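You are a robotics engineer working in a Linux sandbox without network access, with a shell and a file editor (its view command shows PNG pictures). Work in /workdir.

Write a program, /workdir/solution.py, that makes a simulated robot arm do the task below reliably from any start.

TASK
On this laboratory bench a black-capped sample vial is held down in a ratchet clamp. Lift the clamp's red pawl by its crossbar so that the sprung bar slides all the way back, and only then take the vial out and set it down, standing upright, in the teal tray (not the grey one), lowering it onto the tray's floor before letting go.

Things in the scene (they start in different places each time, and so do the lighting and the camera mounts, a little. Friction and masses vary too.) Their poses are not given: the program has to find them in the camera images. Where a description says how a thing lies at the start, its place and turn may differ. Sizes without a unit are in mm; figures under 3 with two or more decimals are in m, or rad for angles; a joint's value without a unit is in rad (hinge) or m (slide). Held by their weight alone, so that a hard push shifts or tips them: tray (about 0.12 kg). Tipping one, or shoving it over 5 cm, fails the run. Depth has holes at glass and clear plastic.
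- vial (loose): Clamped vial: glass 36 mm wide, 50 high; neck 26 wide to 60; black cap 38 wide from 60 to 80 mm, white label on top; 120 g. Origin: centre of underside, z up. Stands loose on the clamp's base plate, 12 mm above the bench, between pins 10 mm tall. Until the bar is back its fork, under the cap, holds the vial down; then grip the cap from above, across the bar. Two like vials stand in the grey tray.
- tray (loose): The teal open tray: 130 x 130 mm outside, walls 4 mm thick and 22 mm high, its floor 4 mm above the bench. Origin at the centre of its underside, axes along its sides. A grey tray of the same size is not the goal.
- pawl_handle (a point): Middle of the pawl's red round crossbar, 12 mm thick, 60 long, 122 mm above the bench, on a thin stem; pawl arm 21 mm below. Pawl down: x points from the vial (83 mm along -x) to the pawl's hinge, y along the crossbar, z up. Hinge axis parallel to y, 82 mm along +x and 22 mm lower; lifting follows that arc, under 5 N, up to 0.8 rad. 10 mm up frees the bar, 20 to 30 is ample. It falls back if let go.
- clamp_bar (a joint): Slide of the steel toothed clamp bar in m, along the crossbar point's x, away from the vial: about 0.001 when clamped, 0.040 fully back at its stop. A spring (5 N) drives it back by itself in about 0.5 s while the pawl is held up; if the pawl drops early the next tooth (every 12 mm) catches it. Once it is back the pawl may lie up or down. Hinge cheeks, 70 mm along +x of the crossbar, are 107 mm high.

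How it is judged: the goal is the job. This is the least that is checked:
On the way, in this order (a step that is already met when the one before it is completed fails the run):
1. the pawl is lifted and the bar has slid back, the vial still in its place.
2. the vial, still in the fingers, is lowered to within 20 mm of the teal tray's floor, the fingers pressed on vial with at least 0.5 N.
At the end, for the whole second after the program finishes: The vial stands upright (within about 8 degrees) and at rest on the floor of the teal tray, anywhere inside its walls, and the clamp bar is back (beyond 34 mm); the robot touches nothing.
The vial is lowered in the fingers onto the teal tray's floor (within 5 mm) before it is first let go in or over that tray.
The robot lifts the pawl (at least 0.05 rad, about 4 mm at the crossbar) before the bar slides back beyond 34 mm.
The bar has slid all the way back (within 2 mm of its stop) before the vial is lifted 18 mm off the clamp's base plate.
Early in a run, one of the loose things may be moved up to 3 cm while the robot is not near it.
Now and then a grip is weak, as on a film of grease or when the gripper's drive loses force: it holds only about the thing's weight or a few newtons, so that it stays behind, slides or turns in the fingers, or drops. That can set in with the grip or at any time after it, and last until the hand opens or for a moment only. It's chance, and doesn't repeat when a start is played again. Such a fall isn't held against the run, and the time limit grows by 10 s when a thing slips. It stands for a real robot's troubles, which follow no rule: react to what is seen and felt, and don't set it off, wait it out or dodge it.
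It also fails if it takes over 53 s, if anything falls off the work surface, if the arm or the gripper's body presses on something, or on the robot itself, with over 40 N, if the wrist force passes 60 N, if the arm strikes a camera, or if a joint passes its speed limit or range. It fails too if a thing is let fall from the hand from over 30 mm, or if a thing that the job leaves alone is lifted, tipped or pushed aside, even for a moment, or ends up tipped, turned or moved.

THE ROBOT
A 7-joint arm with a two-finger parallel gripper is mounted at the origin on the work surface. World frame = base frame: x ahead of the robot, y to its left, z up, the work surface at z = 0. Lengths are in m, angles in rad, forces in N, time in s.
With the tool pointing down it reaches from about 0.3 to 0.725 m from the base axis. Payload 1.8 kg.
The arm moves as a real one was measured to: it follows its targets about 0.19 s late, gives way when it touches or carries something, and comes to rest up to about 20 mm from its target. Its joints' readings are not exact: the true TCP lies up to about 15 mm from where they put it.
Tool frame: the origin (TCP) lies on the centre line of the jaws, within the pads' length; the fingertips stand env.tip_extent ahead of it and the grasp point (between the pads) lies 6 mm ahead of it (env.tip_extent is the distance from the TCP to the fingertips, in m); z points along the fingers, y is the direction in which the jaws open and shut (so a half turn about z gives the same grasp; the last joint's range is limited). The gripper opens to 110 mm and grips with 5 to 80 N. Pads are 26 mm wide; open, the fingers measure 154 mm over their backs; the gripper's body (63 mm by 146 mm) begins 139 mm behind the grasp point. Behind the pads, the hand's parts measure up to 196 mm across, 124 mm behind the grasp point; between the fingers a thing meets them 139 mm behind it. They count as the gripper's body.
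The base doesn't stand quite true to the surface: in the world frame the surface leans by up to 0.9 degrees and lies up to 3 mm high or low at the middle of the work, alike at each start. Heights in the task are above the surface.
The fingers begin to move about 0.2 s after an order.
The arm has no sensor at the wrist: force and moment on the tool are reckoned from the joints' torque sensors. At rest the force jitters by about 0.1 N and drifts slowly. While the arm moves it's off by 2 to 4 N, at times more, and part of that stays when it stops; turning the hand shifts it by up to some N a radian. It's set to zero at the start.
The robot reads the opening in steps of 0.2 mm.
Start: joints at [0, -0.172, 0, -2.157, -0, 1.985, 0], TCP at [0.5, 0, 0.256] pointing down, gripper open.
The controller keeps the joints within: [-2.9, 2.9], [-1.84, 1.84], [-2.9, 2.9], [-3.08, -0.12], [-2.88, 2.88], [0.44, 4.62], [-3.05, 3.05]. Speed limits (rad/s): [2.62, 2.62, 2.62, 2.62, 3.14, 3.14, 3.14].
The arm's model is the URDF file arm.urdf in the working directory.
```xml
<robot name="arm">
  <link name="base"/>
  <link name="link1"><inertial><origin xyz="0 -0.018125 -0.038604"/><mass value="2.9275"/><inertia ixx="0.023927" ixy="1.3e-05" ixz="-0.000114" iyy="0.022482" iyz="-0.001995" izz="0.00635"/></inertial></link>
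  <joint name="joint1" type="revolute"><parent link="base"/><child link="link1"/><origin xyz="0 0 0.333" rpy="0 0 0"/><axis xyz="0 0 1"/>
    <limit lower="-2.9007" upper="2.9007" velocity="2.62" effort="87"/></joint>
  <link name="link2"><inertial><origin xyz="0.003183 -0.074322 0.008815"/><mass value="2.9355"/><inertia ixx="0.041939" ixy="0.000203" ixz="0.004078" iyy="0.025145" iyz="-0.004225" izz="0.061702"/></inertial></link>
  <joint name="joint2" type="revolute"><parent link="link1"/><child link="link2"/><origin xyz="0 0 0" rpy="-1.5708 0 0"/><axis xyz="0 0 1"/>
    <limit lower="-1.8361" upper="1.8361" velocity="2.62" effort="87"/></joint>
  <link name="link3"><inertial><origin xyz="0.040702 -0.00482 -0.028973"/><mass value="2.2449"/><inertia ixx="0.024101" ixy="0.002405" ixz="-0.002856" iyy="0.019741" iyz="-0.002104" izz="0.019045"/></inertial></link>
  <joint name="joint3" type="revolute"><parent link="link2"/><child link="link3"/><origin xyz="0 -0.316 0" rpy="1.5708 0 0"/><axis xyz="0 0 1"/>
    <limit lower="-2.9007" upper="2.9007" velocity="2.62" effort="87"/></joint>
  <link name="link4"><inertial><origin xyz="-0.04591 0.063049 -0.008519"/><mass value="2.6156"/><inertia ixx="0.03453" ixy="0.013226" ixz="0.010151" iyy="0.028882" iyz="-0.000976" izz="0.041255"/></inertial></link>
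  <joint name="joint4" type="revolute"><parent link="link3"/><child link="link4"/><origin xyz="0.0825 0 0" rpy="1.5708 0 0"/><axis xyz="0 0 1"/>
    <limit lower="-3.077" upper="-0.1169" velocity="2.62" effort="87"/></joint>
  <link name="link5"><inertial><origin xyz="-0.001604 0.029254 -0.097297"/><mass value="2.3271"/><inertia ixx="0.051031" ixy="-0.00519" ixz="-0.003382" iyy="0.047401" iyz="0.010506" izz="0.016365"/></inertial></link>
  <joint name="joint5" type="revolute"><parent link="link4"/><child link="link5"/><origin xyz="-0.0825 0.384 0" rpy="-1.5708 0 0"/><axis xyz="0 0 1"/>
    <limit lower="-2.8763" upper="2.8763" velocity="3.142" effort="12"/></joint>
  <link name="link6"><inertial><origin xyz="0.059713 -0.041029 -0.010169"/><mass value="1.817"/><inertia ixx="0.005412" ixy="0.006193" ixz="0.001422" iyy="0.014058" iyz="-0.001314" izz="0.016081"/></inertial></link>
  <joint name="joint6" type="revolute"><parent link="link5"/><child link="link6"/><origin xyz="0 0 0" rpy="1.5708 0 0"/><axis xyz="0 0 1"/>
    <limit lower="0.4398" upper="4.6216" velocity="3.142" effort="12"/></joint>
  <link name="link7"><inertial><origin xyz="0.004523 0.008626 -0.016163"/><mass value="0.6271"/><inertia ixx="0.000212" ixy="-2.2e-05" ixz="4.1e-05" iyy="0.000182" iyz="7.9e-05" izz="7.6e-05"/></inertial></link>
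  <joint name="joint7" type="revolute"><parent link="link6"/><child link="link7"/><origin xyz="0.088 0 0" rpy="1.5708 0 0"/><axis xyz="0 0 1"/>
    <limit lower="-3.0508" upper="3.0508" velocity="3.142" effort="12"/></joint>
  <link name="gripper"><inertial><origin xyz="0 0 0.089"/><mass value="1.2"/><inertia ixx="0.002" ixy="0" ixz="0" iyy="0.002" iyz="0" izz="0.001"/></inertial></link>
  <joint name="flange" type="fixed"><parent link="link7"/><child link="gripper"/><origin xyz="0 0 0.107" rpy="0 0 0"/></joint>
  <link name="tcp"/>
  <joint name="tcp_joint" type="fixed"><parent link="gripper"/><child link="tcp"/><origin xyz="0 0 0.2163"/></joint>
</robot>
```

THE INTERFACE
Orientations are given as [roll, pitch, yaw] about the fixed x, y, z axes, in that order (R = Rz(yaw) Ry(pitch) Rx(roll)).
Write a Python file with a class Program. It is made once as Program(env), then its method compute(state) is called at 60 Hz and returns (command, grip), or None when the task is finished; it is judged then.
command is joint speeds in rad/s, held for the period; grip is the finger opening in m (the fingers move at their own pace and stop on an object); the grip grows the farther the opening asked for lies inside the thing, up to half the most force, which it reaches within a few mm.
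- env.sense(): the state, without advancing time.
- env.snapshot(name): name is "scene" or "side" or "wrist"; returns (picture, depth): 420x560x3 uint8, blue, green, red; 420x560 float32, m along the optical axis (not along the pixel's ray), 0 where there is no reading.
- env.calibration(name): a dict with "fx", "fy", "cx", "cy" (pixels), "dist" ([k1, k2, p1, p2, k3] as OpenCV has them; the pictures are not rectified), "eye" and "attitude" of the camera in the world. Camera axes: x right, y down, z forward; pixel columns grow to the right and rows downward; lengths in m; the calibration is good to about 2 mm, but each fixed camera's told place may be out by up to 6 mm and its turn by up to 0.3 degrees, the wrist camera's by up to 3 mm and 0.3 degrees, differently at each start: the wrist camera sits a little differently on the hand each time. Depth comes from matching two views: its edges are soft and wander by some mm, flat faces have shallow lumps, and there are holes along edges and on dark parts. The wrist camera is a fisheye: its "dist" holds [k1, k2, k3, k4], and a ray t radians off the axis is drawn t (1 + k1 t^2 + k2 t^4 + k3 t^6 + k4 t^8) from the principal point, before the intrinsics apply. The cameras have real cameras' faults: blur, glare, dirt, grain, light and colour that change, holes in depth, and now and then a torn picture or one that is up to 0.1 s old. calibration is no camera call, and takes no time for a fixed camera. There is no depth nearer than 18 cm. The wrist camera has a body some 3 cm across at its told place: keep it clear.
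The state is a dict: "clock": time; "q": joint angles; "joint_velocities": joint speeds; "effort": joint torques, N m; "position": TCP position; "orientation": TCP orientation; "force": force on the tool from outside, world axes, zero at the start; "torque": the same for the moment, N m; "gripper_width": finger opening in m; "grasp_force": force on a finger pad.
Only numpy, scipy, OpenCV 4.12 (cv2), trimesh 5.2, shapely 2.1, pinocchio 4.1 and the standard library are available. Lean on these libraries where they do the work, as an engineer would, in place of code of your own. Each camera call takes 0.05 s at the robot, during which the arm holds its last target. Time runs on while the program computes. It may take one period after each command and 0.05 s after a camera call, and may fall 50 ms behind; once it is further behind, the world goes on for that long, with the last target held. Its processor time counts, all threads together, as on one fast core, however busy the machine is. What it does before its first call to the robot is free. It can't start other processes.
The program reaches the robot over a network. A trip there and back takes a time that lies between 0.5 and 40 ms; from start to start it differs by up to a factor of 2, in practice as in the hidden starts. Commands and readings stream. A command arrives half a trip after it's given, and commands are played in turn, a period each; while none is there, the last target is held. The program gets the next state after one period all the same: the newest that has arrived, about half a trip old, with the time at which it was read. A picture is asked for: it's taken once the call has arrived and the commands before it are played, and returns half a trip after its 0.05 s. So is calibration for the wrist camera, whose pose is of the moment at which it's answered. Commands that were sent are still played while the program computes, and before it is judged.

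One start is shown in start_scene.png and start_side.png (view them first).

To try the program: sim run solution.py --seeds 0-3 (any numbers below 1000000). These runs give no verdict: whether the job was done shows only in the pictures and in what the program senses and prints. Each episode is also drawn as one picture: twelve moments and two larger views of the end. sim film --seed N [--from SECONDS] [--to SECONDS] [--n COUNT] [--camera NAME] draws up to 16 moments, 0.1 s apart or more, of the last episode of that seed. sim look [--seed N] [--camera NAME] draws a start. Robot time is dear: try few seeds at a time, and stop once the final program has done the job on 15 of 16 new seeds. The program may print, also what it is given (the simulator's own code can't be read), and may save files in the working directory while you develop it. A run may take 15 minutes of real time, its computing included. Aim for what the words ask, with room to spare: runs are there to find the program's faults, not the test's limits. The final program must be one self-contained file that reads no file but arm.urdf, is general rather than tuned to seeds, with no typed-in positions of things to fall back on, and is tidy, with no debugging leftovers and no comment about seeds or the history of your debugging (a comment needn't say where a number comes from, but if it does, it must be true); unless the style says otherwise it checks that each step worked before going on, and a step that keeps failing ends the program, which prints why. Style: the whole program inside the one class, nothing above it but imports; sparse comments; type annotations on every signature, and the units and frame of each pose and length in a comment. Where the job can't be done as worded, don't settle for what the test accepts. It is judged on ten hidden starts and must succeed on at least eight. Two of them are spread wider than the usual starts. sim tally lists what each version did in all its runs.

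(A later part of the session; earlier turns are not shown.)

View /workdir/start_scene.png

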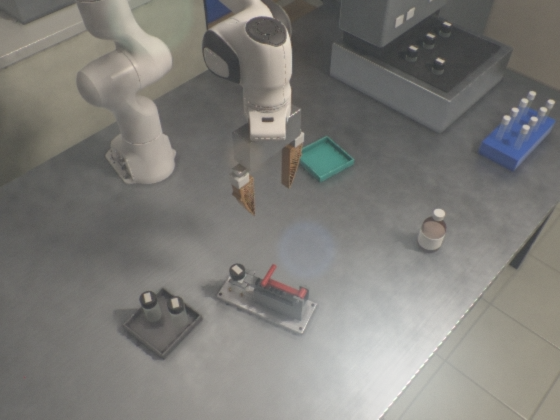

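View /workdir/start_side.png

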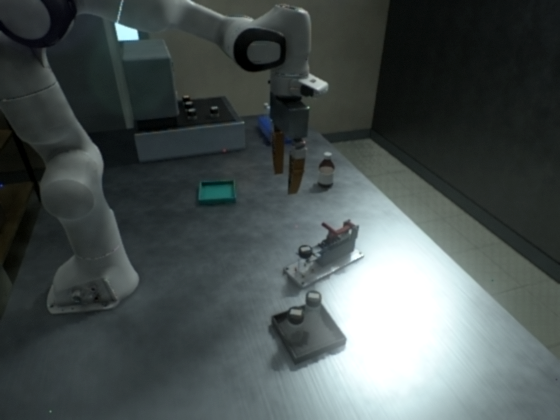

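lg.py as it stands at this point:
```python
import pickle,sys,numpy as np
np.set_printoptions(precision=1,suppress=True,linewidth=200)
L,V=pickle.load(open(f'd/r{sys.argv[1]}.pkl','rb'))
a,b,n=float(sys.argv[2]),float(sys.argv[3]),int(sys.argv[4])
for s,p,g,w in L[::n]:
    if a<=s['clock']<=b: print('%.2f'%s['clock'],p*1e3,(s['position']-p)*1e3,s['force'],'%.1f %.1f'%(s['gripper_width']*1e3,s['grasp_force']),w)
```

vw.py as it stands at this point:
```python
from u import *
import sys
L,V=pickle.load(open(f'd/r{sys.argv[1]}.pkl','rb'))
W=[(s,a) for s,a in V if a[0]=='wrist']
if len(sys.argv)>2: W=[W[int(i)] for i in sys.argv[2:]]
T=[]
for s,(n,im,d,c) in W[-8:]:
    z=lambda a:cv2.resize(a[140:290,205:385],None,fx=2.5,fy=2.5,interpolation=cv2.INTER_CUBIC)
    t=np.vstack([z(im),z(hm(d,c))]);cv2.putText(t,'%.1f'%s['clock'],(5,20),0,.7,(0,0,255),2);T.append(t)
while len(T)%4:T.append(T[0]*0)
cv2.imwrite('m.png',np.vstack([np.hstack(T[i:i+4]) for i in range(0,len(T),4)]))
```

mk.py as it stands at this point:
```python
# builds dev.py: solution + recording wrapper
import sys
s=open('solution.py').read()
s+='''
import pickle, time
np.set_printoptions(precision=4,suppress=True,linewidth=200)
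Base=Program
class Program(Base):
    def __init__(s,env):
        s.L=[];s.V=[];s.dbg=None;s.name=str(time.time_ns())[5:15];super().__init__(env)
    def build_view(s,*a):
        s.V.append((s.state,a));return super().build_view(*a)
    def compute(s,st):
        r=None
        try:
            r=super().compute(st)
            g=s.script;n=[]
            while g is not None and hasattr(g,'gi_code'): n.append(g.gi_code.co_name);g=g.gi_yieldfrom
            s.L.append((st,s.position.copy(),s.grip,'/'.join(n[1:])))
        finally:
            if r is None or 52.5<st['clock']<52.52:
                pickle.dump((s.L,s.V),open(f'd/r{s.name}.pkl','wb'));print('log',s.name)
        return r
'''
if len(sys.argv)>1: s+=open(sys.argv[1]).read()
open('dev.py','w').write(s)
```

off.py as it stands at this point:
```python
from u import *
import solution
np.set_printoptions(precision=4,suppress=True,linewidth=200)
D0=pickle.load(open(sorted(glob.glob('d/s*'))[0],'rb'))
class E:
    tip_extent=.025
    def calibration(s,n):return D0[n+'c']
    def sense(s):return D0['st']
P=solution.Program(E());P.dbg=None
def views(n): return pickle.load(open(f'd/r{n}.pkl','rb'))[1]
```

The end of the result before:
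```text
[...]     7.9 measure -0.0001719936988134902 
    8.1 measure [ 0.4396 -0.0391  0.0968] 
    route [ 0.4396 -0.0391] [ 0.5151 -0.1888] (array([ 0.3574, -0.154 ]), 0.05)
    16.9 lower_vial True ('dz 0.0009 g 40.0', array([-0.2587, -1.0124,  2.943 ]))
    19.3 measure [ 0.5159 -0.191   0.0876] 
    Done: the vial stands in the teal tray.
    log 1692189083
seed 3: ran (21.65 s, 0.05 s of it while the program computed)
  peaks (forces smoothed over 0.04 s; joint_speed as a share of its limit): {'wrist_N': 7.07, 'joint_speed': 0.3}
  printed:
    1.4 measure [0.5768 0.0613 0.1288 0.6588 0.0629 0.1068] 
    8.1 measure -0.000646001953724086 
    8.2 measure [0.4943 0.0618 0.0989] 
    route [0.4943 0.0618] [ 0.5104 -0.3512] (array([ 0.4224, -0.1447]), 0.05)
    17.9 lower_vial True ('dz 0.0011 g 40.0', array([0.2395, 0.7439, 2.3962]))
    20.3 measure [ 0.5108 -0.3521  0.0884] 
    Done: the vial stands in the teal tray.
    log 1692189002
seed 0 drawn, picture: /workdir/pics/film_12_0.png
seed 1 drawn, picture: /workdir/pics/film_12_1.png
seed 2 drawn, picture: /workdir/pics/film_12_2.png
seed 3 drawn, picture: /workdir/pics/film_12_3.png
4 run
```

```bash
cd /workdir; python3 lg.py 1692189083 0 40 15; python3 vw.py 1692189083; sed -i 's/\[5:15\]/[7:19]/' mk.py
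```

View /workdir/pics/film_12_2.png

```text
0.06 [499.8  -0.  254.2] [-0.  0.  0.] [-0.  -0.1 -0.1] 110.4 0.0 open_clamp/go/move/follow
0.47 [504.9 -13.3 241.1] [-3.6 10.3 10.2] [0.  1.5 1.6] 110.2 0.0 open_clamp/go/move/follow
0.72 [517.2 -45.8 209.1] [-4.5 12.1 11.5] [-0.4 -1.9 -0.2] 110.0 0.0 open_clamp/go/move/follow
0.97 [521.4 -56.8 198.3] [-0.8  0.5  0.2] [ 0.  -1.1  0.1] 110.0 0.0 open_clamp/go/move/follow
1.36 [521.3 -56.8 197.9] [-0.1 -0.1  0.4] [-0.4 -1.3  1.6] 110.0 0.0 open_clamp/lift_pawl/approach/move/follow
1.61 [521.2 -57.  186.8] [ 0.  -0.   7.1] [ 0.4 -1.   1. ] 92.3 0.0 open_clamp/lift_pawl/approach/move/follow
1.86 [520.7 -57.3 163. ] [-0.1  0.1  9.9] [ 0.7 -0.3 -0.2] 90.0 0.0 open_clamp/lift_pawl/approach/move/follow
2.11 [520.4 -57.6 143.9] [-0.2 -0.2  5.8] [-0.9 -1.  -0.8] 90.0 0.0 open_clamp/lift_pawl/approach/move/follow
2.36 [520.3 -57.6 140. ] [-0.3 -0.2  1. ] [-0.7 -0.5  0.5] 90.0 0.0 open_clamp/lift_pawl/approach/settle
2.61 [520.3 -57.6 140. ] [-0.1 -0.2  0.8] [-0.5 -0.5  0.1] 90.0 0.0 open_clamp/lift_pawl/grasp/fingers/hold
2.86 [520.3 -57.6 140. ] [0.2 2.9 0.5] [-1.6  1.6  0.6] 56.6 40.0 open_clamp/lift_pawl/grasp/fingers/hold
3.11 [521.  -57.7 142.2] [-0.4  3.  -1.8] [-1.5  0.6  0.4] 56.6 40.0 open_clamp/lift_pawl/follow
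3.36 [525.5 -58.6 154.3] [ -4.2   3.7 -11.1] [ 1.7  1.4 -6.9] 56.6 40.0 open_clamp/lift_pawl/follow
3.61 [531.8 -59.9 165.5] [-4.4  3.5 -7.3] [ 0.1 -0.  -1.5] 56.6 40.0 open_clamp/lift_pawl/follow
3.86 [533.1 -60.2 167.4] [-1.8  2.9 -2.2] [-0.6  0.6 -1.5] 56.6 40.0 open_clamp/lift_pawl/hold
4.11 [533.1 -60.2 167.4] [-1.9  2.9 -2.3] [-0.3  0.6 -1.3] 56.6 40.0 open_clamp/lift_pawl/hold
4.36 [533.1 -60.2 167.4] [-1.9  2.9 -2.4] [-0.2  0.6 -1. ] 56.6 40.0 open_clamp/lift_pawl/hold
4.61 [533.1 -60.2 167.4] [-1.9  2.9 -2.4] [-0.1  0.7 -0.8] 56.6 40.0 open_clamp/lift_pawl/hold
4.86 [533.1 -60.2 167.4] [-1.9  2.9 -2.3] [ 0.1  0.7 -0.8] 56.6 40.0 open_clamp/lift_pawl/follow
5.11 [529.3 -59.4 161.6] [1.3 2.2 2.5] [0.7 1.  0. ] 56.6 40.0 open_clamp/lift_pawl/follow
5.36 [522.6 -58.1 147.2] [1.9 2.2 4.8] [-1.7  3.   2. ] 56.6 40.0 open_clamp/lift_pawl/follow
5.61 [520.7 -57.7 141.4] [0.8 2.6 2.6] [-0.3  3.2  0.7] 56.6 40.0 open_clamp/lift_pawl/follow
5.86 [520.7 -57.7 141.4] [0.5 2.6 1.8] [0.1 2.9 1.4] 57.3 24.0 open_clamp/lift_pawl/fingers/hold
6.11 [520.7 -57.7 141.4] [-0.4 -0.1  0.4] [ 0.1  0.1 -0.1] 89.6 0.0 open_clamp/lift_pawl/fingers/hold
6.36 [520.7 -57.7 149.9] [-0.1 -0.2 -7.8] [ 0.1 -0.5 -1.4] 90.0 0.0 open_clamp/lift_pawl/move/follow
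6.61 [520.4 -57.6 179.1] [  1.   -0.3 -10.2] [-0.8  0.4 -0. ] 109.6 0.0 open_clamp/lift_pawl/move/follow
6.86 [518.4 -57.2 182.1] [ 3.  -0.8  0.8] [ 0.4 -0.5 -0. ] 110.0 0.0 open_clamp/go/move/follow
7.11 [484.6 -50.5 183.7] [18.6 -5.  -1.2] [ 0.9 -1.1 -0.4] 110.0 0.0 open_clamp/go/move/follow
7.36 [432.8 -40.1 186.1] [18.4 -3.   0.4] [0.1 0.3 0.2] 110.0 0.0 open_clamp/go/move/follow
7.61 [414.5 -36.5 187. ] [2.  0.1 1.4] [-1.  -0.9  0. ] 110.0 0.0 open_clamp/go/move/follow
8.12 [414.5 -36.5 186.9] [-0.2  0.4  0.8] [ 0.3 -1.1 -1. ] 110.0 0.0 pick_vial/move/follow
8.38 [424.6 -37.5 166.6] [-7.   1.1 14. ] [-0.8 -0.7  1.7] 98.5 0.0 pick_vial/move/follow
8.62 [438.9 -39.  138.3] [-4.8  0.8  6.1] [-0.4 -1.2 -0.8] 68.2 0.0 pick_vial/move/follow
8.88 [439.6 -39.1 135.3] [ 0.2 -0.4  2. ] [ 0.9 -0.6  0.6] 68.0 0.0 pick_vial/approach/move/follow
9.12 [439.6 -39.1 119.5] [ 0.8 -0.6  9.3] [ 0.2 -2.2 -0.1] 68.0 0.0 pick_vial/approach/move/follow
9.38 [439.6 -39.1  98.5] [-0.5 -0.4  7.2] [-0.8  0.1  0.5] 68.0 0.0 pick_vial/approach/move/follow
9.62 [439.6 -39.1  91.8] [-0.  -0.5  1.5] [-0.7 -0.4  0.7] 68.0 0.0 pick_vial/approach/move/follow
9.88 [439.6 -39.1  91.8] [ 0.1 -0.5  1. ] [-0.3 -0.5  0.4] 68.0 0.0 pick_vial/grasp/fingers/hold
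10.12 [439.6 -39.1  91.8] [-0.  -0.3  0.9] [ 0.1 -1.   0.3] 34.8 40.0 pick_vial/grasp/fingers/hold
10.43 [439.6 -39.1  93.2] [ 0.  -0.3 -0.6] [ 0.2 -1.1  0.2] 34.8 40.0 carry_vial/move/follow
10.68 [439.6 -39.1 105.5] [-0.6 -0.1 -8.7] [ 0.9  0.2 -2.2] 34.8 40.0 carry_vial/move/follow
10.93 [439.6 -39.1 122.5] [ 0.3  0.1 -6.7] [ 0.4 -1.5 -2.1] 34.8 40.0 carry_vial/move/follow
11.18 [439.6 -39.1 129.9] [-0.1  0.2 -2.1] [ 0.1 -0.6 -0.8] 34.8 40.0 carry_vial/move/follow
11.43 [439.1 -39.7 130. ] [ 0.   0.8 -1.3] [-0.5 -0.9 -0.5] 34.8 40.0 carry_vial/follow
11.68 [434.  -47.2 130. ] [ 3.7  5.5 -0.5] [ 0.7 -0.8 -1.1] 34.8 40.0 carry_vial/follow
11.93 [423.  -66.1 130. ] [ 4.3  9.  -1.1] [-0.4 -0.  -0.9] 34.8 40.0 carry_vial/follow
12.18 [412.9 -94.  130. ] [ 2.9 11.9 -0.6] [ 0.3  0.4 -0.6] 34.8 40.0 carry_vial/follow
12.43 [ 413.7 -124.7  130. ] [-3.8 12.8 -0.5] [-1.3 -0.9 -1.6] 34.8 40.0 carry_vial/follow
12.68 [ 430.7 -151.6  130. ] [-8.5  9.9 -0.1] [-0.5 -0.9 -0.2] 34.8 40.0 carry_vial/follow
12.93 [ 460.1 -171.   130. ] [-12.    6.4  -0.7] [-0.3 -1.5 -0.9] 34.8 40.0 carry_vial/follow
13.18 [ 490.1 -182.4  130. ] [-10.6   3.3  -0.4] [-0.6 -1.  -1.6] 34.8 40.0 carry_vial/follow
13.43 [ 509.5 -187.5  130. ] [-5.9  0.5 -0.7] [-0.8 -1.9 -1.3] 34.8 40.0 carry_vial/follow
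13.68 [ 515.  -188.8  130. ] [-1.5 -0.8 -1. ] [ 1.5 -0.2 -1.6] 34.8 40.0 carry_vial/follow
14.12 [ 515.1 -188.8  130. ] [-0.4  0.1 -0.9] [ 0.9 -0.8 -2.1] 34.8 40.0 carry_vial/move/follow
14.38 [ 515.1 -188.8  130. ] [-0.4  0.  -0.9] [ 1.1 -0.8 -2. ] 34.8 40.0 carry_vial/move/follow
14.62 [ 515.1 -188.8  127.5] [-0.5  0.1  1.2] [ 1.4 -0.5 -1.4] 34.8 40.0 g/lower_vial/move/follow
14.88 [ 515.1 -188.8  113.7] [-0.1 -0.1  6.3] [ 0.3 -1.  -0. ] 34.8 40.0 g/lower_vial/move/follow
15.12 [ 515.1 -188.8   98.6] [-0.9  0.1  3.6] [-1.3 -1.2 -1. ] 34.8 40.0 g/lower_vial/move/follow
15.38 [ 515.1 -188.8   94.9] [-0.7  0.1 -0.3] [ 0.6 -0.1 -1.1] 34.8 40.0 g/lower_vial/move/follow
15.62 [ 515.1 -188.8   91.1] [-0.6  0.   1. ] [-0.4 -0.2 -1. ] 34.8 40.0 g/lower_vial
15.88 [ 515.1 -188.8   87.4] [-0.7  0.1  0.9] [-0.4  0.4 -0.7] 34.8 40.0 g/lower_vial
16.12 [ 515.1 -188.8   83.6] [-0.6  0.   1. ] [-0.6 -0.3 -0.3] 34.8 40.0 g/lower_vial
16.38 [ 515.1 -188.8   79.9] [ 0.4 -0.1  3.9] [ 0.2 -1.   1.9] 34.8 40.0 g/lower_vial
16.62 [ 515.1 -188.8   78.1] [ 1.2 -0.4  5.6] [-0.8 -0.3  4.7] 34.8 40.0 g/lower_vial/move/follow
16.88 [ 515.1 -188.8   81.7] [ 1.3 -0.4  2. ] [-0.2 -1.   3. ] 34.8 40.0 g/lower_vial/move/follow
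17.12 [ 515.1 -188.8   81.7] [ 1.3 -0.4  2. ] [-0.2 -1.1  2.1] 34.8 40.0 let_go/fingers/hold
17.38 [ 515.1 -188.8   81.7] [ 0.3 -0.   1.3] [-0.3 -0.8 -0.3] 72.3 0.0 let_go/fingers/hold
17.62 [ 515.1 -188.8   82.1] [0.2 0.1 0.7] [ 0.  -1.  -0.8] 72.9 0.0 let_go/move/follow
17.88 [ 515.1 -188.8  108.4] [ -0.3   1.1 -18. ] [-0.3 -0.2 -2.7] 72.9 0.0 let_go/move/follow
18.12 [ 515.1 -188.8  161.7] [  2.3  -0.1 -19.7] [ 0.4 -0.7 -0.2] 72.9 0.0 let_go/move/follow
18.38 [ 515.1 -188.8  186.7] [ 1.6 -0.  -3.6] [-0.2  0.4  1.7] 72.9 0.0 let_go/move/follow
18.62 [ 508.1 -187.5  187. ] [ 7.1 -1.1 -0.5] [ 0.7 -1.  -0.5] 72.9 0.0 stands_in_tray/go/move/follow
18.88 [ 492.  -184.4  187. ] [ 3.4 -0.2  0. ] [-0.8 -0.3 -0.4] 108.8 0.0 stands_in_tray/go/move/follow
```

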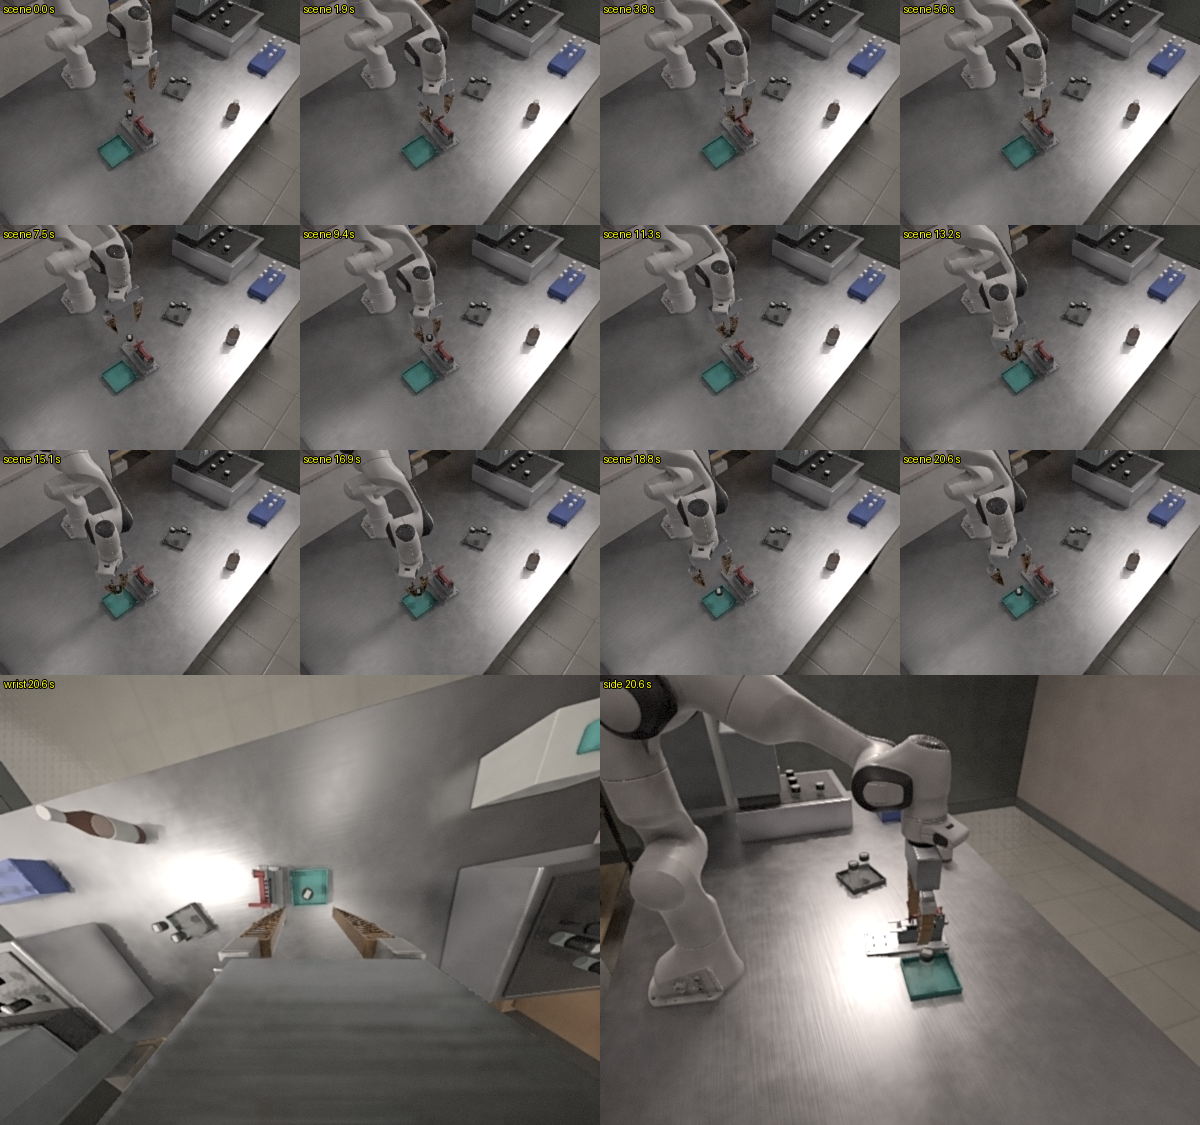

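```bash
cd /workdir; cat >> tr.py <<'E'
_c=Program.compute
def _cc(s,st):
    g=st['grasp_force'];k='firm' if g>25 else 'weak' if g>0 else 'none'
    if k!=getattr(s,'k',k) and s.grip<.05 and (k=='none' or s.k=='firm' or s.L[-8][0]['grasp_force']>0): print('  grip %.2f %s %.1f w=%.1f'%(st['clock'],k,g,st['gripper_width']*1e3),s.L[-1][3])
    s.k=k;return _c(s,st)
Program.compute=_cc
E
python3 mk.py tr.py; sim run dev.py --seeds 4-11 | grep -v drawn
```

```text
seed 4: ran (21.0 s, 0.05 s of it while the program computed)
  peaks (forces smoothed over 0.04 s; joint_speed as a share of its limit): {'wrist_N': 6.29, 'joint_speed': 0.37}
  printed:
    1.9 measure [ 0.6919 -0.0082  0.127   0.7659 -0.0436  0.105 ] 
    8.6 measure 6.80246623842428e-05 
    8.7 measure [0.6168 0.0278 0.0968] 
    route [0.6168 0.0278] [0.6216 0.2899] (array([0.6192, 0.1588]), 0.05)
    17.3 lower_vial True ('dz 0.0003 g 40.0', array([-0.7956,  1.8206,  3.6968]))
    19.7 measure [0.6408 0.2925 0.0917] 
    Done: the vial stands in the teal tray.
    log 625787263513
seed 5: ran (20.33 s, 0.05 s of it while the program computed)
  peaks (forces smoothed over 0.04 s; joint_speed as a share of its limit): {'wrist_N': 7.33, 'joint_speed': 0.28}
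  printed:
    1.3 measure [ 0.5371 -0.0545  0.1246  0.6183 -0.0664  0.1026] 
    8.0 measure -0.0010244887876753959 
    8.2 measure [ 0.4557 -0.041   0.0953] 
    route [ 0.4557 -0.041 ] [ 0.314  -0.2619] (array([ 0.3848, -0.1515]), 0.05)
    16.7 lower_vial True ('dz 0.0015 g 40.0', array([ 1.4439, -0.6308,  1.8651]))
    19.0 measure [ 0.3151 -0.2649  0.0865] 
    Done: the vial stands in the teal tray.
    log 625785362833
seed 6: ran (22.47 s, 0.11 s of it while the program computed)
  peaks (forces smoothed over 0.04 s; joint_speed as a share of its limit): {'wrist_N': 8.22, 'joint_speed': 0.28}
  printed:
    3.1 measure [ 0.5539 -0.0259  0.1303  0.6321 -0.001   0.1083] 
    10.0 measure 5.779148333899531e-05 
    10.2 measure [ 0.4753 -0.049   0.0996] 
    route [ 0.4753 -0.049 ] [ 0.3958 -0.2937] (array([ 0.4356, -0.1714]), 0.05)
    18.7 lower_vial True ('dz 0.0007 g 40.0', array([-2.5263,  0.187 ,  3.6154]))
    21.1 measure [ 0.3961 -0.2975  0.09  ] 
    Done: the vial stands in the teal tray.
    log 625784459931
seed 7: ran (20.37 s, 0.05 s of it while the program computed)
  peaks (forces smoothed over 0.04 s; joint_speed as a share of its limit): {'wrist_N': 7.14, 'joint_speed': 0.3}
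  printed:
    1.5 measure [ 0.6135 -0.0304  0.1273  0.6884 -0.0637  0.1053] 
    8.2 measure -0.0018365739286652152 
    8.4 measure [0.5391 0.0051 0.0977] 
    route [0.5391 0.0051] [0.4349 0.1852] (array([0.487 , 0.0952]), 0.05)
    16.7 lower_vial True ('dz 0.0009 g 40.0', array([-0.1502, -1.1746,  3.06  ]))
    19.1 measure [0.437  0.172  0.0913] 
    Done: the vial stands in the teal tray.
    log 625784456046
seed 8: ran (23.11 s)
  peaks (forces smoothed over 0.04 s; joint_speed as a share of its limit): {'wrist_N': 6.58, 'joint_speed': 0.31}
  printed:
    1.9 measure [0.6026 0.1803 0.1284 0.6846 0.1771 0.1064] 
    8.5 measure -0.0023017768124030703 
    8.7 measure [0.5203 0.1823 0.0986] 
    route [0.5203 0.1823] [ 0.3877 -0.4044] (array([ 0.414, -0.111]), 0.05)
    19.4 lower_vial True ('dz 0.0010 g 40.0', array([-0.8513,  1.4942,  3.3088]))
    21.8 measure [ 0.388  -0.4052  0.0868] 
    Done: the vial stands in the teal tray.
    log 655267676039
seed 9: ran (20.64 s, 0.12 s of it while the program computed)
  peaks (forces smoothed over 0.04 s; joint_speed as a share of its limit): {'wrist_N': 7.29, 'joint_speed': 0.28}
  printed:
    1.6 measure [ 0.5086 -0.1352  0.1263  0.5865 -0.1607  0.1043] 
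    8.3 measure -0.002390633043133982 
    8.4 measure [ 0.4303 -0.1088  0.0968] 
    route [ 0.4303 -0.1088] [ 0.4496 -0.271 ] (array([ 0.3599, -0.1899]), 0.05)
    16.9 lower_vial True ('dz 0.0007 g 40.0', array([-1.7196, -1.5177,  2.355 ]))
    19.3 measure [ 0.4685 -0.2927  0.0877] 
    Done: the vial stands in the teal tray.
    log 655563320243
seed 10: ran (22.39 s, 0.17 s of it while the program computed)
  peaks (forces smoothed over 0.04 s; joint_speed as a share of its limit): {'wrist_N': 6.99, 'joint_speed': 0.26}
  printed:
    1.8 measure [ 0.5279 -0.1581  0.1258  0.5901 -0.2115  0.1038] 
    8.4 measure -0.0005358923427318581 
    8.6 measure [ 0.4652 -0.1034  0.0958] 
    route [ 0.4652 -0.1034] [0.4109 0.4011] (array([0.5181, 0.2289]), 0.05)
    18.7 lower_vial True ('dz 0.0012 g 40.0', array([-0.613 ,  0.1593,  3.3229]))
    21.0 measure [0.4166 0.4034 0.0928] 
    Done: the vial stands in the teal tray.
    log 656239017066
seed 11: ran (22.64 s, 0.06 s of it while the program computed)
  peaks (forces smoothed over 0.04 s; joint_speed as a share of its limit): {'wrist_N': 7.2, 'joint_speed': 0.28}
  printed:
    1.5 measure [ 0.5153 -0.1176  0.1261  0.5921 -0.1462  0.1041] 
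    8.2 measure -0.0024246532001265374 
    8.4 measure [ 0.4381 -0.0893  0.0966] 
    route [ 0.4381 -0.0893] [0.4287 0.4211] (array([0.4334, 0.1659]), 0.05)
    19.0 lower_vial True ('dz 0.0009 g 40.0', array([-0.6306,  0.1297,  3.7346]))
    21.3 measure [0.4533 0.4323 0.0938] 
    Done: the vial stands in the teal tray.
    log 666392360857
8 run
```

```bash
cd /workdir; cat > chk.py <<'E'
from off import *
import sys
for f in sorted(glob.glob('d/r'+sys.argv[1]+'*')):
    V=pickle.load(open(f,'rb'))[1];vs=[P.build_view(*a) for s,a in V]
    print(f,'pawl',[int(P.find_pawl(v) is not None) for v in vs[:3]],'tray',' '.join(a[0][:2]+str(int(P.find_tray(v) is not None)) for v,(s,a) in zip(vs,V)))
E
python3 chk.py 6
cat tr.py > inj.py; cat >> inj.py <<'E'
_c2=Program.compute
def _ci(s,st):
    r=_c2(s,st)
    if r is None: return r
    if WHERE in s.L[-1][3] and not hasattr(s,'t0'): s.t0=st['clock']+AFTER
    if hasattr(s,'t0') and s.t0<st['clock']<s.t0+.3: return r[0],r[1]+.0135
    return r
E
cp inj.py i.py; echo "WHERE='carry_vial/follow';AFTER=1.1" >> i.py; python3 mk.py i.py; sim run dev.py --seeds 2-5 | grep -v drawn
```

```text
d/r625784456046.pkl pawl [1, 1, 0] tray wr1 sc1 si0 wr1 wr0 wr0 wr0 wr0 wr0 sc0 sc0 sc0 wr1 wr1 wr1 wr1
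d/r625784459931.pkl pawl [1, 1, 0] tray wr0 sc1 si1 wr1 wr1 wr1 wr1 wr1 wr1 wr1 wr0 wr0 wr0 wr0 wr0 sc1 wr0 wr0 wr0 wr1 wr1 wr1
d/r625785362833.pkl pawl [1, 1, 0] tray wr0 sc1 si1 wr0 wr0 wr0 wr0 wr0 wr0 sc1 wr0 wr0 wr0 wr1 wr1 wr1
d/r625787263513.pkl pawl [1, 1, 0] tray wr1 sc1 si0 wr0 wr0 wr1 wr1 wr1 wr1 sc1 wr1 wr1 wr1 wr1
d/r655267676039.pkl pawl [1, 1, 0] tray wr1 sc1 si1 wr1 wr1 wr1 wr1 wr1 wr1 sc1 wr0 wr0 wr0 wr1 wr1 wr1
d/r655563320243.pkl pawl [1, 1, 1] tray wr1 sc1 si1 wr1 wr1 wr1 wr1 wr1 wr1 sc1 wr1 wr1 wr1 wr1
d/r656239017066.pkl pawl [1, 0, 1] tray wr1 sc1 si0 wr0 wr0 wr0 wr0 wr0 wr0 sc1 wr1 wr1 wr1 wr1
d/r666392360857.pkl pawl [1, 1, 0] tray wr1 sc1 si0 wr1 wr1 wr1 wr1 wr1 wr1 sc1 wr1 wr1 wr1 wr1
seed 2: ran (20.59 s, 0.05 s of it while the program computed)
  peaks (forces smoothed over 0.04 s; joint_speed as a share of its limit): {'wrist_N': 7.29, 'joint_speed': 0.28}
  printed:
    1.3 measure [ 0.5203 -0.0576  0.127   0.6007 -0.0737  0.105 ] 
    7.9 measure -0.0001719936988134902 
    8.1 measure [ 0.4396 -0.0391  0.0968] 
    route [ 0.4396 -0.0391] [ 0.5151 -0.1888] (array([ 0.3574, -0.154 ]), 0.05)
    16.9 lower_vial True ('dz 0.0009 g 40.0', array([-0.2587, -1.0124,  2.943 ]))
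    19.3 measure [ 0.5159 -0.191   0.0876] 
    Done: the vial stands in the teal tray.
    log 827220330670
seed 3: ran (21.66 s, 0.05 s of it while the program computed)
  peaks (forces smoothed over 0.04 s; joint_speed as a share of its limit): {'wrist_N': 7.06, 'joint_speed': 0.3}
  printed:
    1.4 measure [0.5768 0.0613 0.1288 0.6588 0.0629 0.1068] 
    8.1 measure -0.0008246225119984702 
    8.3 measure [0.4944 0.0618 0.0989] 
    route [0.4944 0.0618] [ 0.5104 -0.3512] (array([ 0.4224, -0.1447]), 0.05)
    18.0 lower_vial True ('dz 0.0011 g 40.0', array([0.1273, 0.6435, 2.3658]))
    20.4 measure [ 0.5107 -0.352   0.0884] 
    Done: the vial stands in the teal tray.
    log 827118522225
seed 4: ran (21.05 s, 0.11 s of it while the program computed)
  peaks (forces smoothed over 0.04 s; joint_speed as a share of its limit): {'wrist_N': 6.29, 'joint_speed': 0.37}
  printed:
    1.9 measure [ 0.6919 -0.0082  0.127   0.7659 -0.0436  0.105 ] 
    8.6 measure 6.80246623842428e-05 
    8.7 measure [0.6168 0.0278 0.0968] 
    route [0.6168 0.0278] [0.6216 0.2899] (array([0.6192, 0.1588]), 0.05)
    17.3 lower_vial True ('dz 0.0003 g 40.0', array([-0.7956,  1.8206,  3.6968]))
    19.7 measure [0.6408 0.2925 0.0917] 
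    Done: the vial stands in the teal tray.
    log 827100122488
seed 5: ran (20.39 s, 0.06 s of it while the program computed)
  peaks (forces smoothed over 0.04 s; joint_speed as a share of its limit): {'wrist_N': 7.29, 'joint_speed': 0.28}
  printed:
    1.4 measure [ 0.5372 -0.0544  0.1246  0.6183 -0.0664  0.1026] 
    8.0 measure -0.0010183844027230674 
    8.2 measure [ 0.4556 -0.041   0.0952] 
    route [ 0.4556 -0.041 ] [ 0.3147 -0.2623] (array([ 0.3851, -0.1517]), 0.05)
    16.7 lower_vial True ('dz 0.0013 g 40.1', array([ 1.4727, -0.9296,  2.1899]))
    19.1 measure [ 0.3158 -0.2653  0.0863] 
    Done: the vial stands in the teal tray.
    log 827142921127
4 run
```

```bash
cd /workdir; echo "Program.compute=_ci" >> inj.py; python3 -c "
from off import *
T=[]
for i in range(3,8): print(np.ravel(P.find_pawl(P.build_view(*views(625784459931)[i][1]))))
for n,i in ((625784459931,3),(625784459931,16),(625785362833,10),(655267676039,10),(625784456046,9),(656239017066,1)):
    a=views(n)[i][1];v=P.build_view(*a)
    blue, green, red = cv2.split(v.image)
    t=(np.minimum(green, 1.3 * blue) - red) / (green + 20);r=(red - green - 1.5 * np.abs(green - blue)) / (red + 30)
    M=np.dstack([abs(v.height)>.04,t>.16,r>.13]).astype('u1')*255
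    z=lambda x:cv2.resize(x[130:330,190:390],None,fx=2.2,fy=2.2)
    T.append(np.hstack([z(a[1]),z(M)]))
cv2.imwrite('m.png',np.vstack([np.hstack(T[i:i+2]) for i in (0,2,4)]))
"; cp inj.py i.py; echo "WHERE='carry_vial/follow';AFTER=1.1" >> i.py; python3 mk.py i.py; sim run dev.py --seeds 2-5
```

View /workdir/m.png

```text
[None]
[None]
[None]
[None]
[None]
seed 2: ran (18.37 s, 0.06 s of it while the program computed)
  peaks (forces smoothed over 0.04 s; joint_speed as a share of its limit): {'wrist_N': 7.31, 'joint_speed': 0.28}
  printed:
    1.3 measure [ 0.5203 -0.0577  0.127   0.6007 -0.0736  0.105 ] 
    8.0 measure 0.000963615309297193 
    8.1 measure [ 0.4395 -0.0391  0.0969] 
    route [ 0.4395 -0.0391] [ 0.5152 -0.1888] (array([ 0.3573, -0.1539]), 0.05)
      grip 12.62 weak 18.8 w=35.4 carry_vial/follow
      grip 12.69 none 0.0 w=38.5 carry_vial/follow
    The vial is not properly held: taking it again.
    17.1 measure None 
    Stopped: the vial is not standing where it was last held.
    log 009633035374
seed 3: ran (18.59 s, 0.11 s of it while the program computed)
  peaks (forces smoothed over 0.04 s; joint_speed as a share of its limit): {'wrist_N': 7.06, 'joint_speed': 0.3}
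  printed:
    1.4 measure [0.5769 0.0613 0.1288 0.6588 0.0629 0.1068] 
    8.1 measure -0.0028285784064486195 
    8.3 measure [0.4943 0.0618 0.0988] 
    route [0.4943 0.0618] [ 0.5103 -0.351 ] (array([ 0.4223, -0.1446]), 0.05)
      grip 12.79 weak 18.9 w=35.4 carry_vial/follow
      grip 12.86 none 0.0 w=38.5 carry_vial/follow
    The vial is not properly held: taking it again.
    17.2 measure None 
    Stopped: the vial is not standing where it was last held.
    log 009637615171
seed 4: ran (19.13 s, 0.12 s of it while the program computed)
  peaks (forces smoothed over 0.04 s; joint_speed as a share of its limit): {'wrist_N': 6.29, 'joint_speed': 0.37}
  printed:
    1.9 measure [ 0.6919 -0.0082  0.127   0.7659 -0.0436  0.105 ] 
    8.6 measure 6.80246623842428e-05 
    8.7 measure [0.6168 0.0278 0.0968] 
    route [0.6168 0.0278] [0.6216 0.2899] (array([0.6192, 0.1588]), 0.05)
      grip 13.24 weak 18.9 w=35.4 carry_vial/follow
      grip 13.31 none 0.0 w=38.5 carry_vial/follow
      grip 13.36 weak 1.5 w=39.1 carry_vial/follow
      grip 13.38 none 0.0 w=39.3 carry_vial/follow
      grip 13.39 weak 0.1 w=39.3 carry_vial/follow
      grip 13.41 none 0.0 w=39.3 carry_vial/follow
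      grip 13.43 weak 0.0 w=39.3 carry_vial/follow
      grip 13.54 none 0.0 w=38.9 carry_vial/follow
    The vial is not properly held: taking it again.
    17.8 measure None 
    Stopped: the vial is not standing where it was last held.
    log 009633720512
seed 5: ran (23.63 s, 0.12 s of it while the program computed)
  peaks (forces smoothed over 0.04 s; joint_speed as a share of its limit): {'wrist_N': 7.33, 'joint_speed': 0.28}
  printed:
    1.3 measure [ 0.5371 -0.0545  0.1246  0.6183 -0.0664  0.1026] 
    8.0 measure -0.0010244887876753959 
    8.2 measure [ 0.4557 -0.041   0.0953] 
    route [ 0.4557 -0.041 ] [ 0.314  -0.2619] (array([ 0.3848, -0.1515]), 0.05)
      grip 10.38 weak 22.3 w=34.2 carry_vial/move/follow
      grip 11.11 none 0.0 w=28.6 carry_vial/move/follow
    The vial is not properly held: taking it again.
    13.3 measure [ 0.4555 -0.0433  0.0952] 
    route [ 0.4555 -0.0433] [ 0.3145 -0.262 ] (array([ 0.385 , -0.1526]), 0.05)
      grip 17.82 weak 8.8 w=35.4 carry_vial/follow
      grip 17.90 none 0.0 w=38.7 carry_vial/follow
      grip 17.95 weak 0.5 w=39.3 carry_vial/follow
      grip 17.97 none 0.0 w=39.3 carry_vial/follow
      grip 17.98 weak 0.2 w=39.3 carry_vial/follow
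      grip 18.05 none 0.0 w=39.6 carry_vial/follow
    The vial is not properly held: taking it again.
    22.3 measure None 
    Stopped: the vial is not standing where it was last held.
    log 009629658308
seed 2 drawn, picture: /workdir/pics/film_28_2.png
seed 3 drawn, picture: /workdir/pics/film_28_3.png
seed 4 drawn, picture: /workdir/pics/film_28_4.png
seed 5 drawn, picture: /workdir/pics/film_28_5.png
4 run
```

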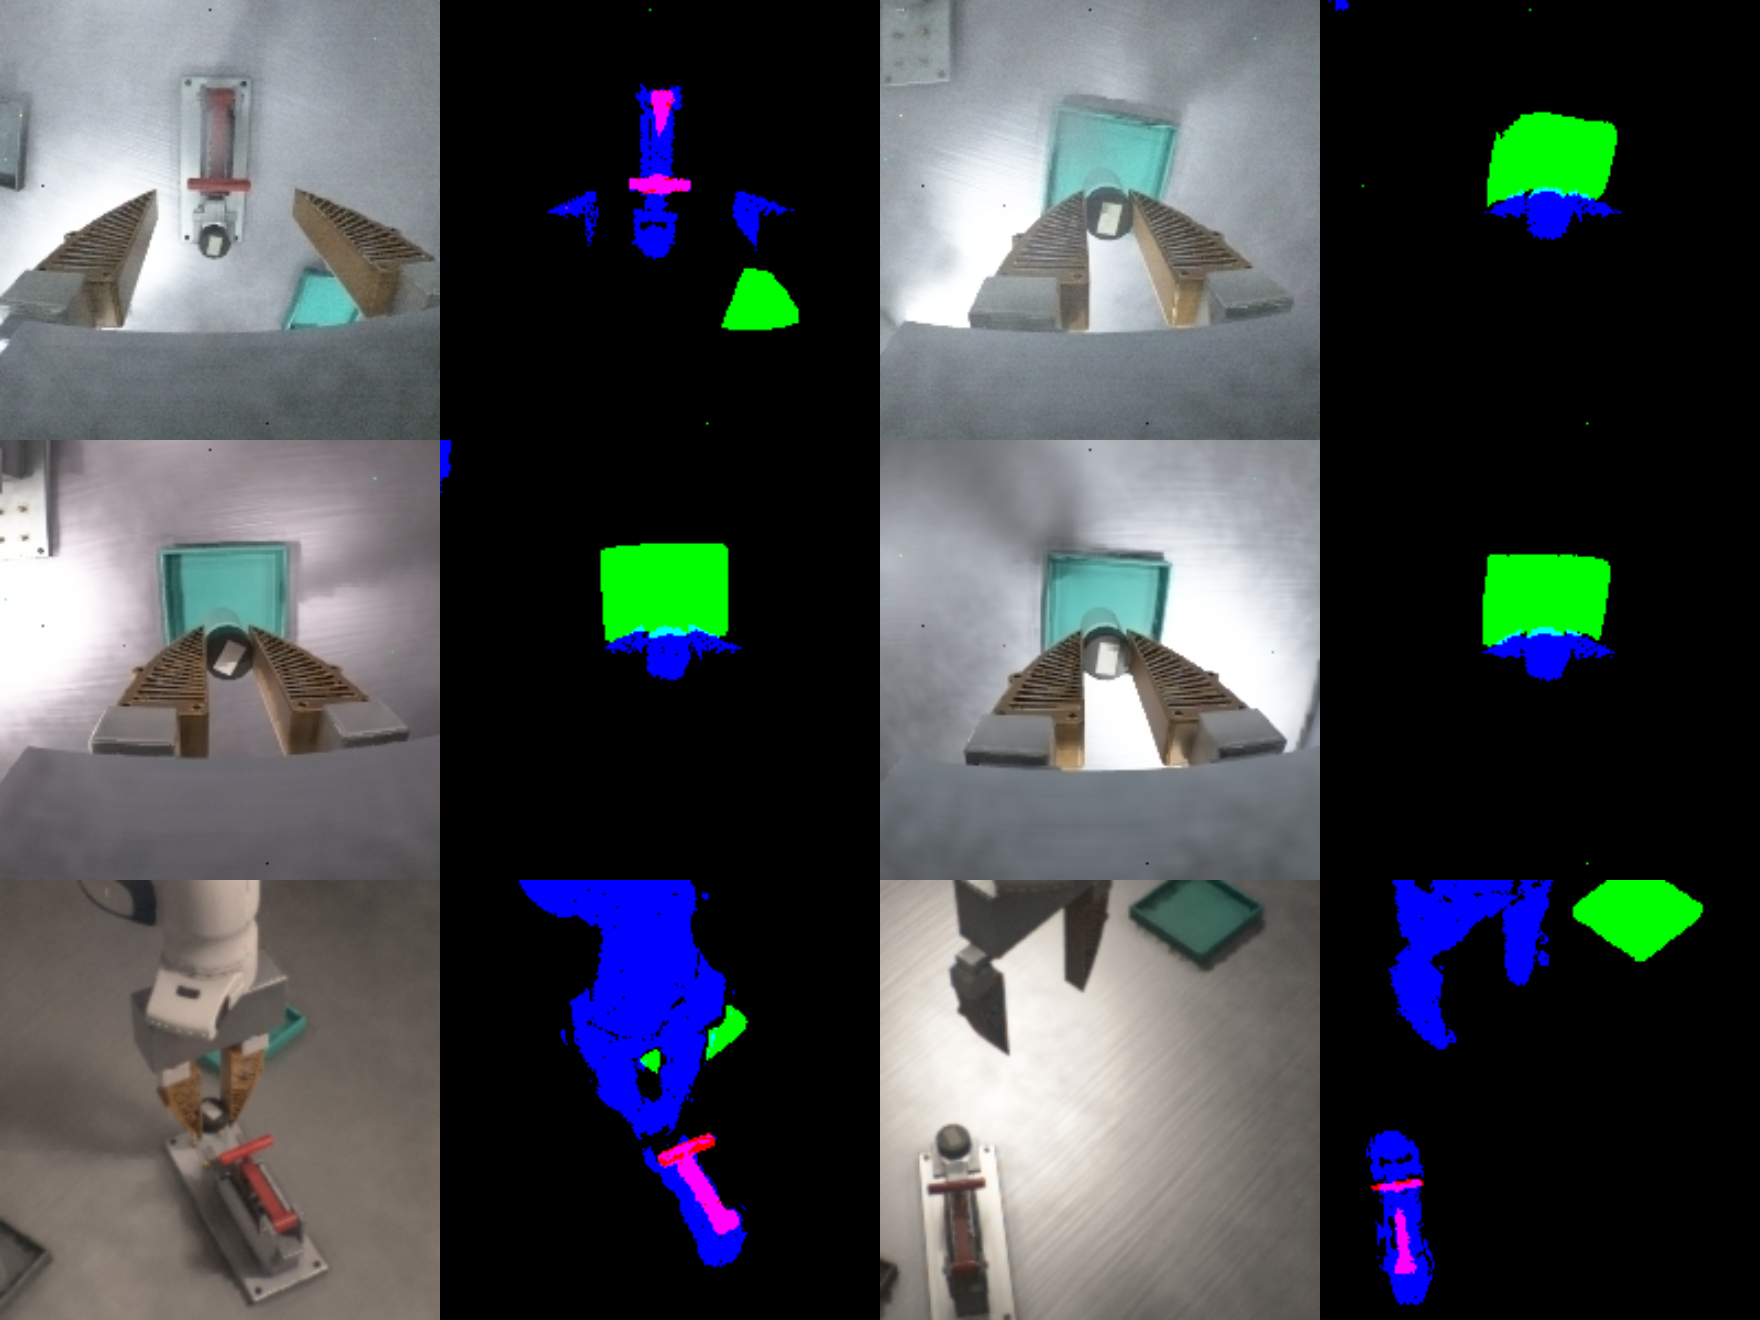

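```bash
cd /workdir; python3 -c "
from off import *
T=[]
for n in '009633035374 009637615171 009633720512 009629658308'.split():
    _,im,d,c=views(n)[-9][1]
    z=lambda a:cv2.resize(a[130:280,215:365],None,fx=3,fy=3,interpolation=cv2.INTER_CUBIC)
    T.append(np.vstack([z(im),z(hm(d,c,-.01,.06))]))
cv2.imwrite('m.png',np.hstack(T))"; sim film --seed 3 --from 12.7 --to 13.8 --n 12 --camera side; python3 lg.py 009629658308 10.2 11.4 3
```

View /workdir/m.png

```text
picture: /workdir/pics/part_0_3.png
10.20 [455.7 -41.   90.3] [ 0.1 -0.2  0.9] [ 1.9 -0.2  0.3] 34.8 40.0 pick_vial/grasp/fingers/hold
10.25 [455.7 -41.   90.3] [ 0.1 -0.2  0.9] [ 1.6 -0.3  0.3] 34.8 40.0 pick_vial/grasp/fingers/hold
10.36 [455.7 -41.   90.3] [ 0.1 -0.2  0.9] [ 2.  -0.3 -0.2] 33.6 40.4 carry_vial/move/follow
10.41 [455.7 -41.   90.5] [ 0.  -0.2  0.6] [ 1.8 -0.2 -0.2] 36.0 7.0 carry_vial/move/follow
10.46 [455.7 -41.   91.1] [ 0.  -0.2  0.1] [ 1.7  0.  -0.1] 36.7 4.3 carry_vial/move/follow
10.51 [455.7 -41.   92.2] [ 0.  -0.1 -1. ] [ 1.8  0.2 -0.2] 36.7 4.0 carry_vial/move/follow
10.56 [455.7 -41.   93.8] [ 0.1 -0.1 -2.6] [ 1.9  0.1 -0.3] 36.7 3.9 carry_vial/move/follow
10.61 [455.7 -41.   96. ] [ 0.1 -0.1 -4.6] [ 1.8  0.  -1. ] 36.7 3.9 carry_vial/move/follow
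10.66 [455.7 -41.   98.7] [-0.1 -0.1 -6.4] [ 1.8 -0.6 -0.8] 36.7 3.9 carry_vial/move/follow
10.71 [455.7 -41.  101.8] [-0.4 -0.1 -7.7] [ 1.5 -0.7 -0.9] 36.7 3.9 carry_vial/move/follow
10.76 [455.7 -41.  105.2] [-0.5 -0.  -8.4] [ 0.6 -0.4 -0.2] 36.7 3.9 carry_vial/move/follow
10.81 [455.7 -41.  108.8] [-0.4 -0.1 -8.4] [ 1.   0.1 -0.6] 36.7 3.9 carry_vial/move/follow
10.86 [455.7 -41.  112.4] [-0.  -0.1 -8. ] [ 0.7 -0.4 -0.1] 36.5 3.9 carry_vial/move/follow
10.91 [455.7 -41.  115.8] [ 0.4 -0.  -7.2] [ 0.3 -1.3 -0.3] 36.3 3.9 carry_vial/move/follow
10.96 [455.7 -41.  118.9] [ 0.7 -0.  -6.3] [ 1.6 -0.9 -0.8] 35.8 3.9 carry_vial/move/follow
11.01 [455.7 -41.  121.7] [ 0.9  0.  -5.2] [ 1.1 -0.9 -0.5] 35.2 3.9 carry_vial/move/follow
11.06 [455.7 -41.  123.9] [ 0.9  0.1 -4.3] [ 1.7 -1.   0.4] 33.6 3.8 carry_vial/move/follow
11.11 [455.7 -41.  125.4] [ 1.1  0.1 -2.8] [ 1.6  0.1 -0.3] 28.6 0.0 carry_vial/move/follow
11.16 [455.7 -41.  126.1] [ 1.   0.1 -1.2] [ 1.4 -0.8  0.2] 27.0 0.0 carry_vial/move/follow
11.21 [455.7 -41.  126.2] [1.  0.1 0. ] [ 1.7 -1.   0.5] 26.4 0.0 carry_vial/move/follow
11.26 [455.7 -41.  126.2] [0.8 0.1 0.5] [ 1.6 -0.9  0.1] 26.2 0.0 let_go/fingers/hold
11.31 [455.7 -41.  126.2] [0.7 0.1 0.4] [ 1.9 -0.5 -0.8] 26.0 0.0 let_go/fingers/hold
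11.36 [455.7 -41.  126.2] [0.5 0.2 0.4] [ 2.2 -0.6 -0.9] 26.0 0.0 let_go/fingers/hold
```

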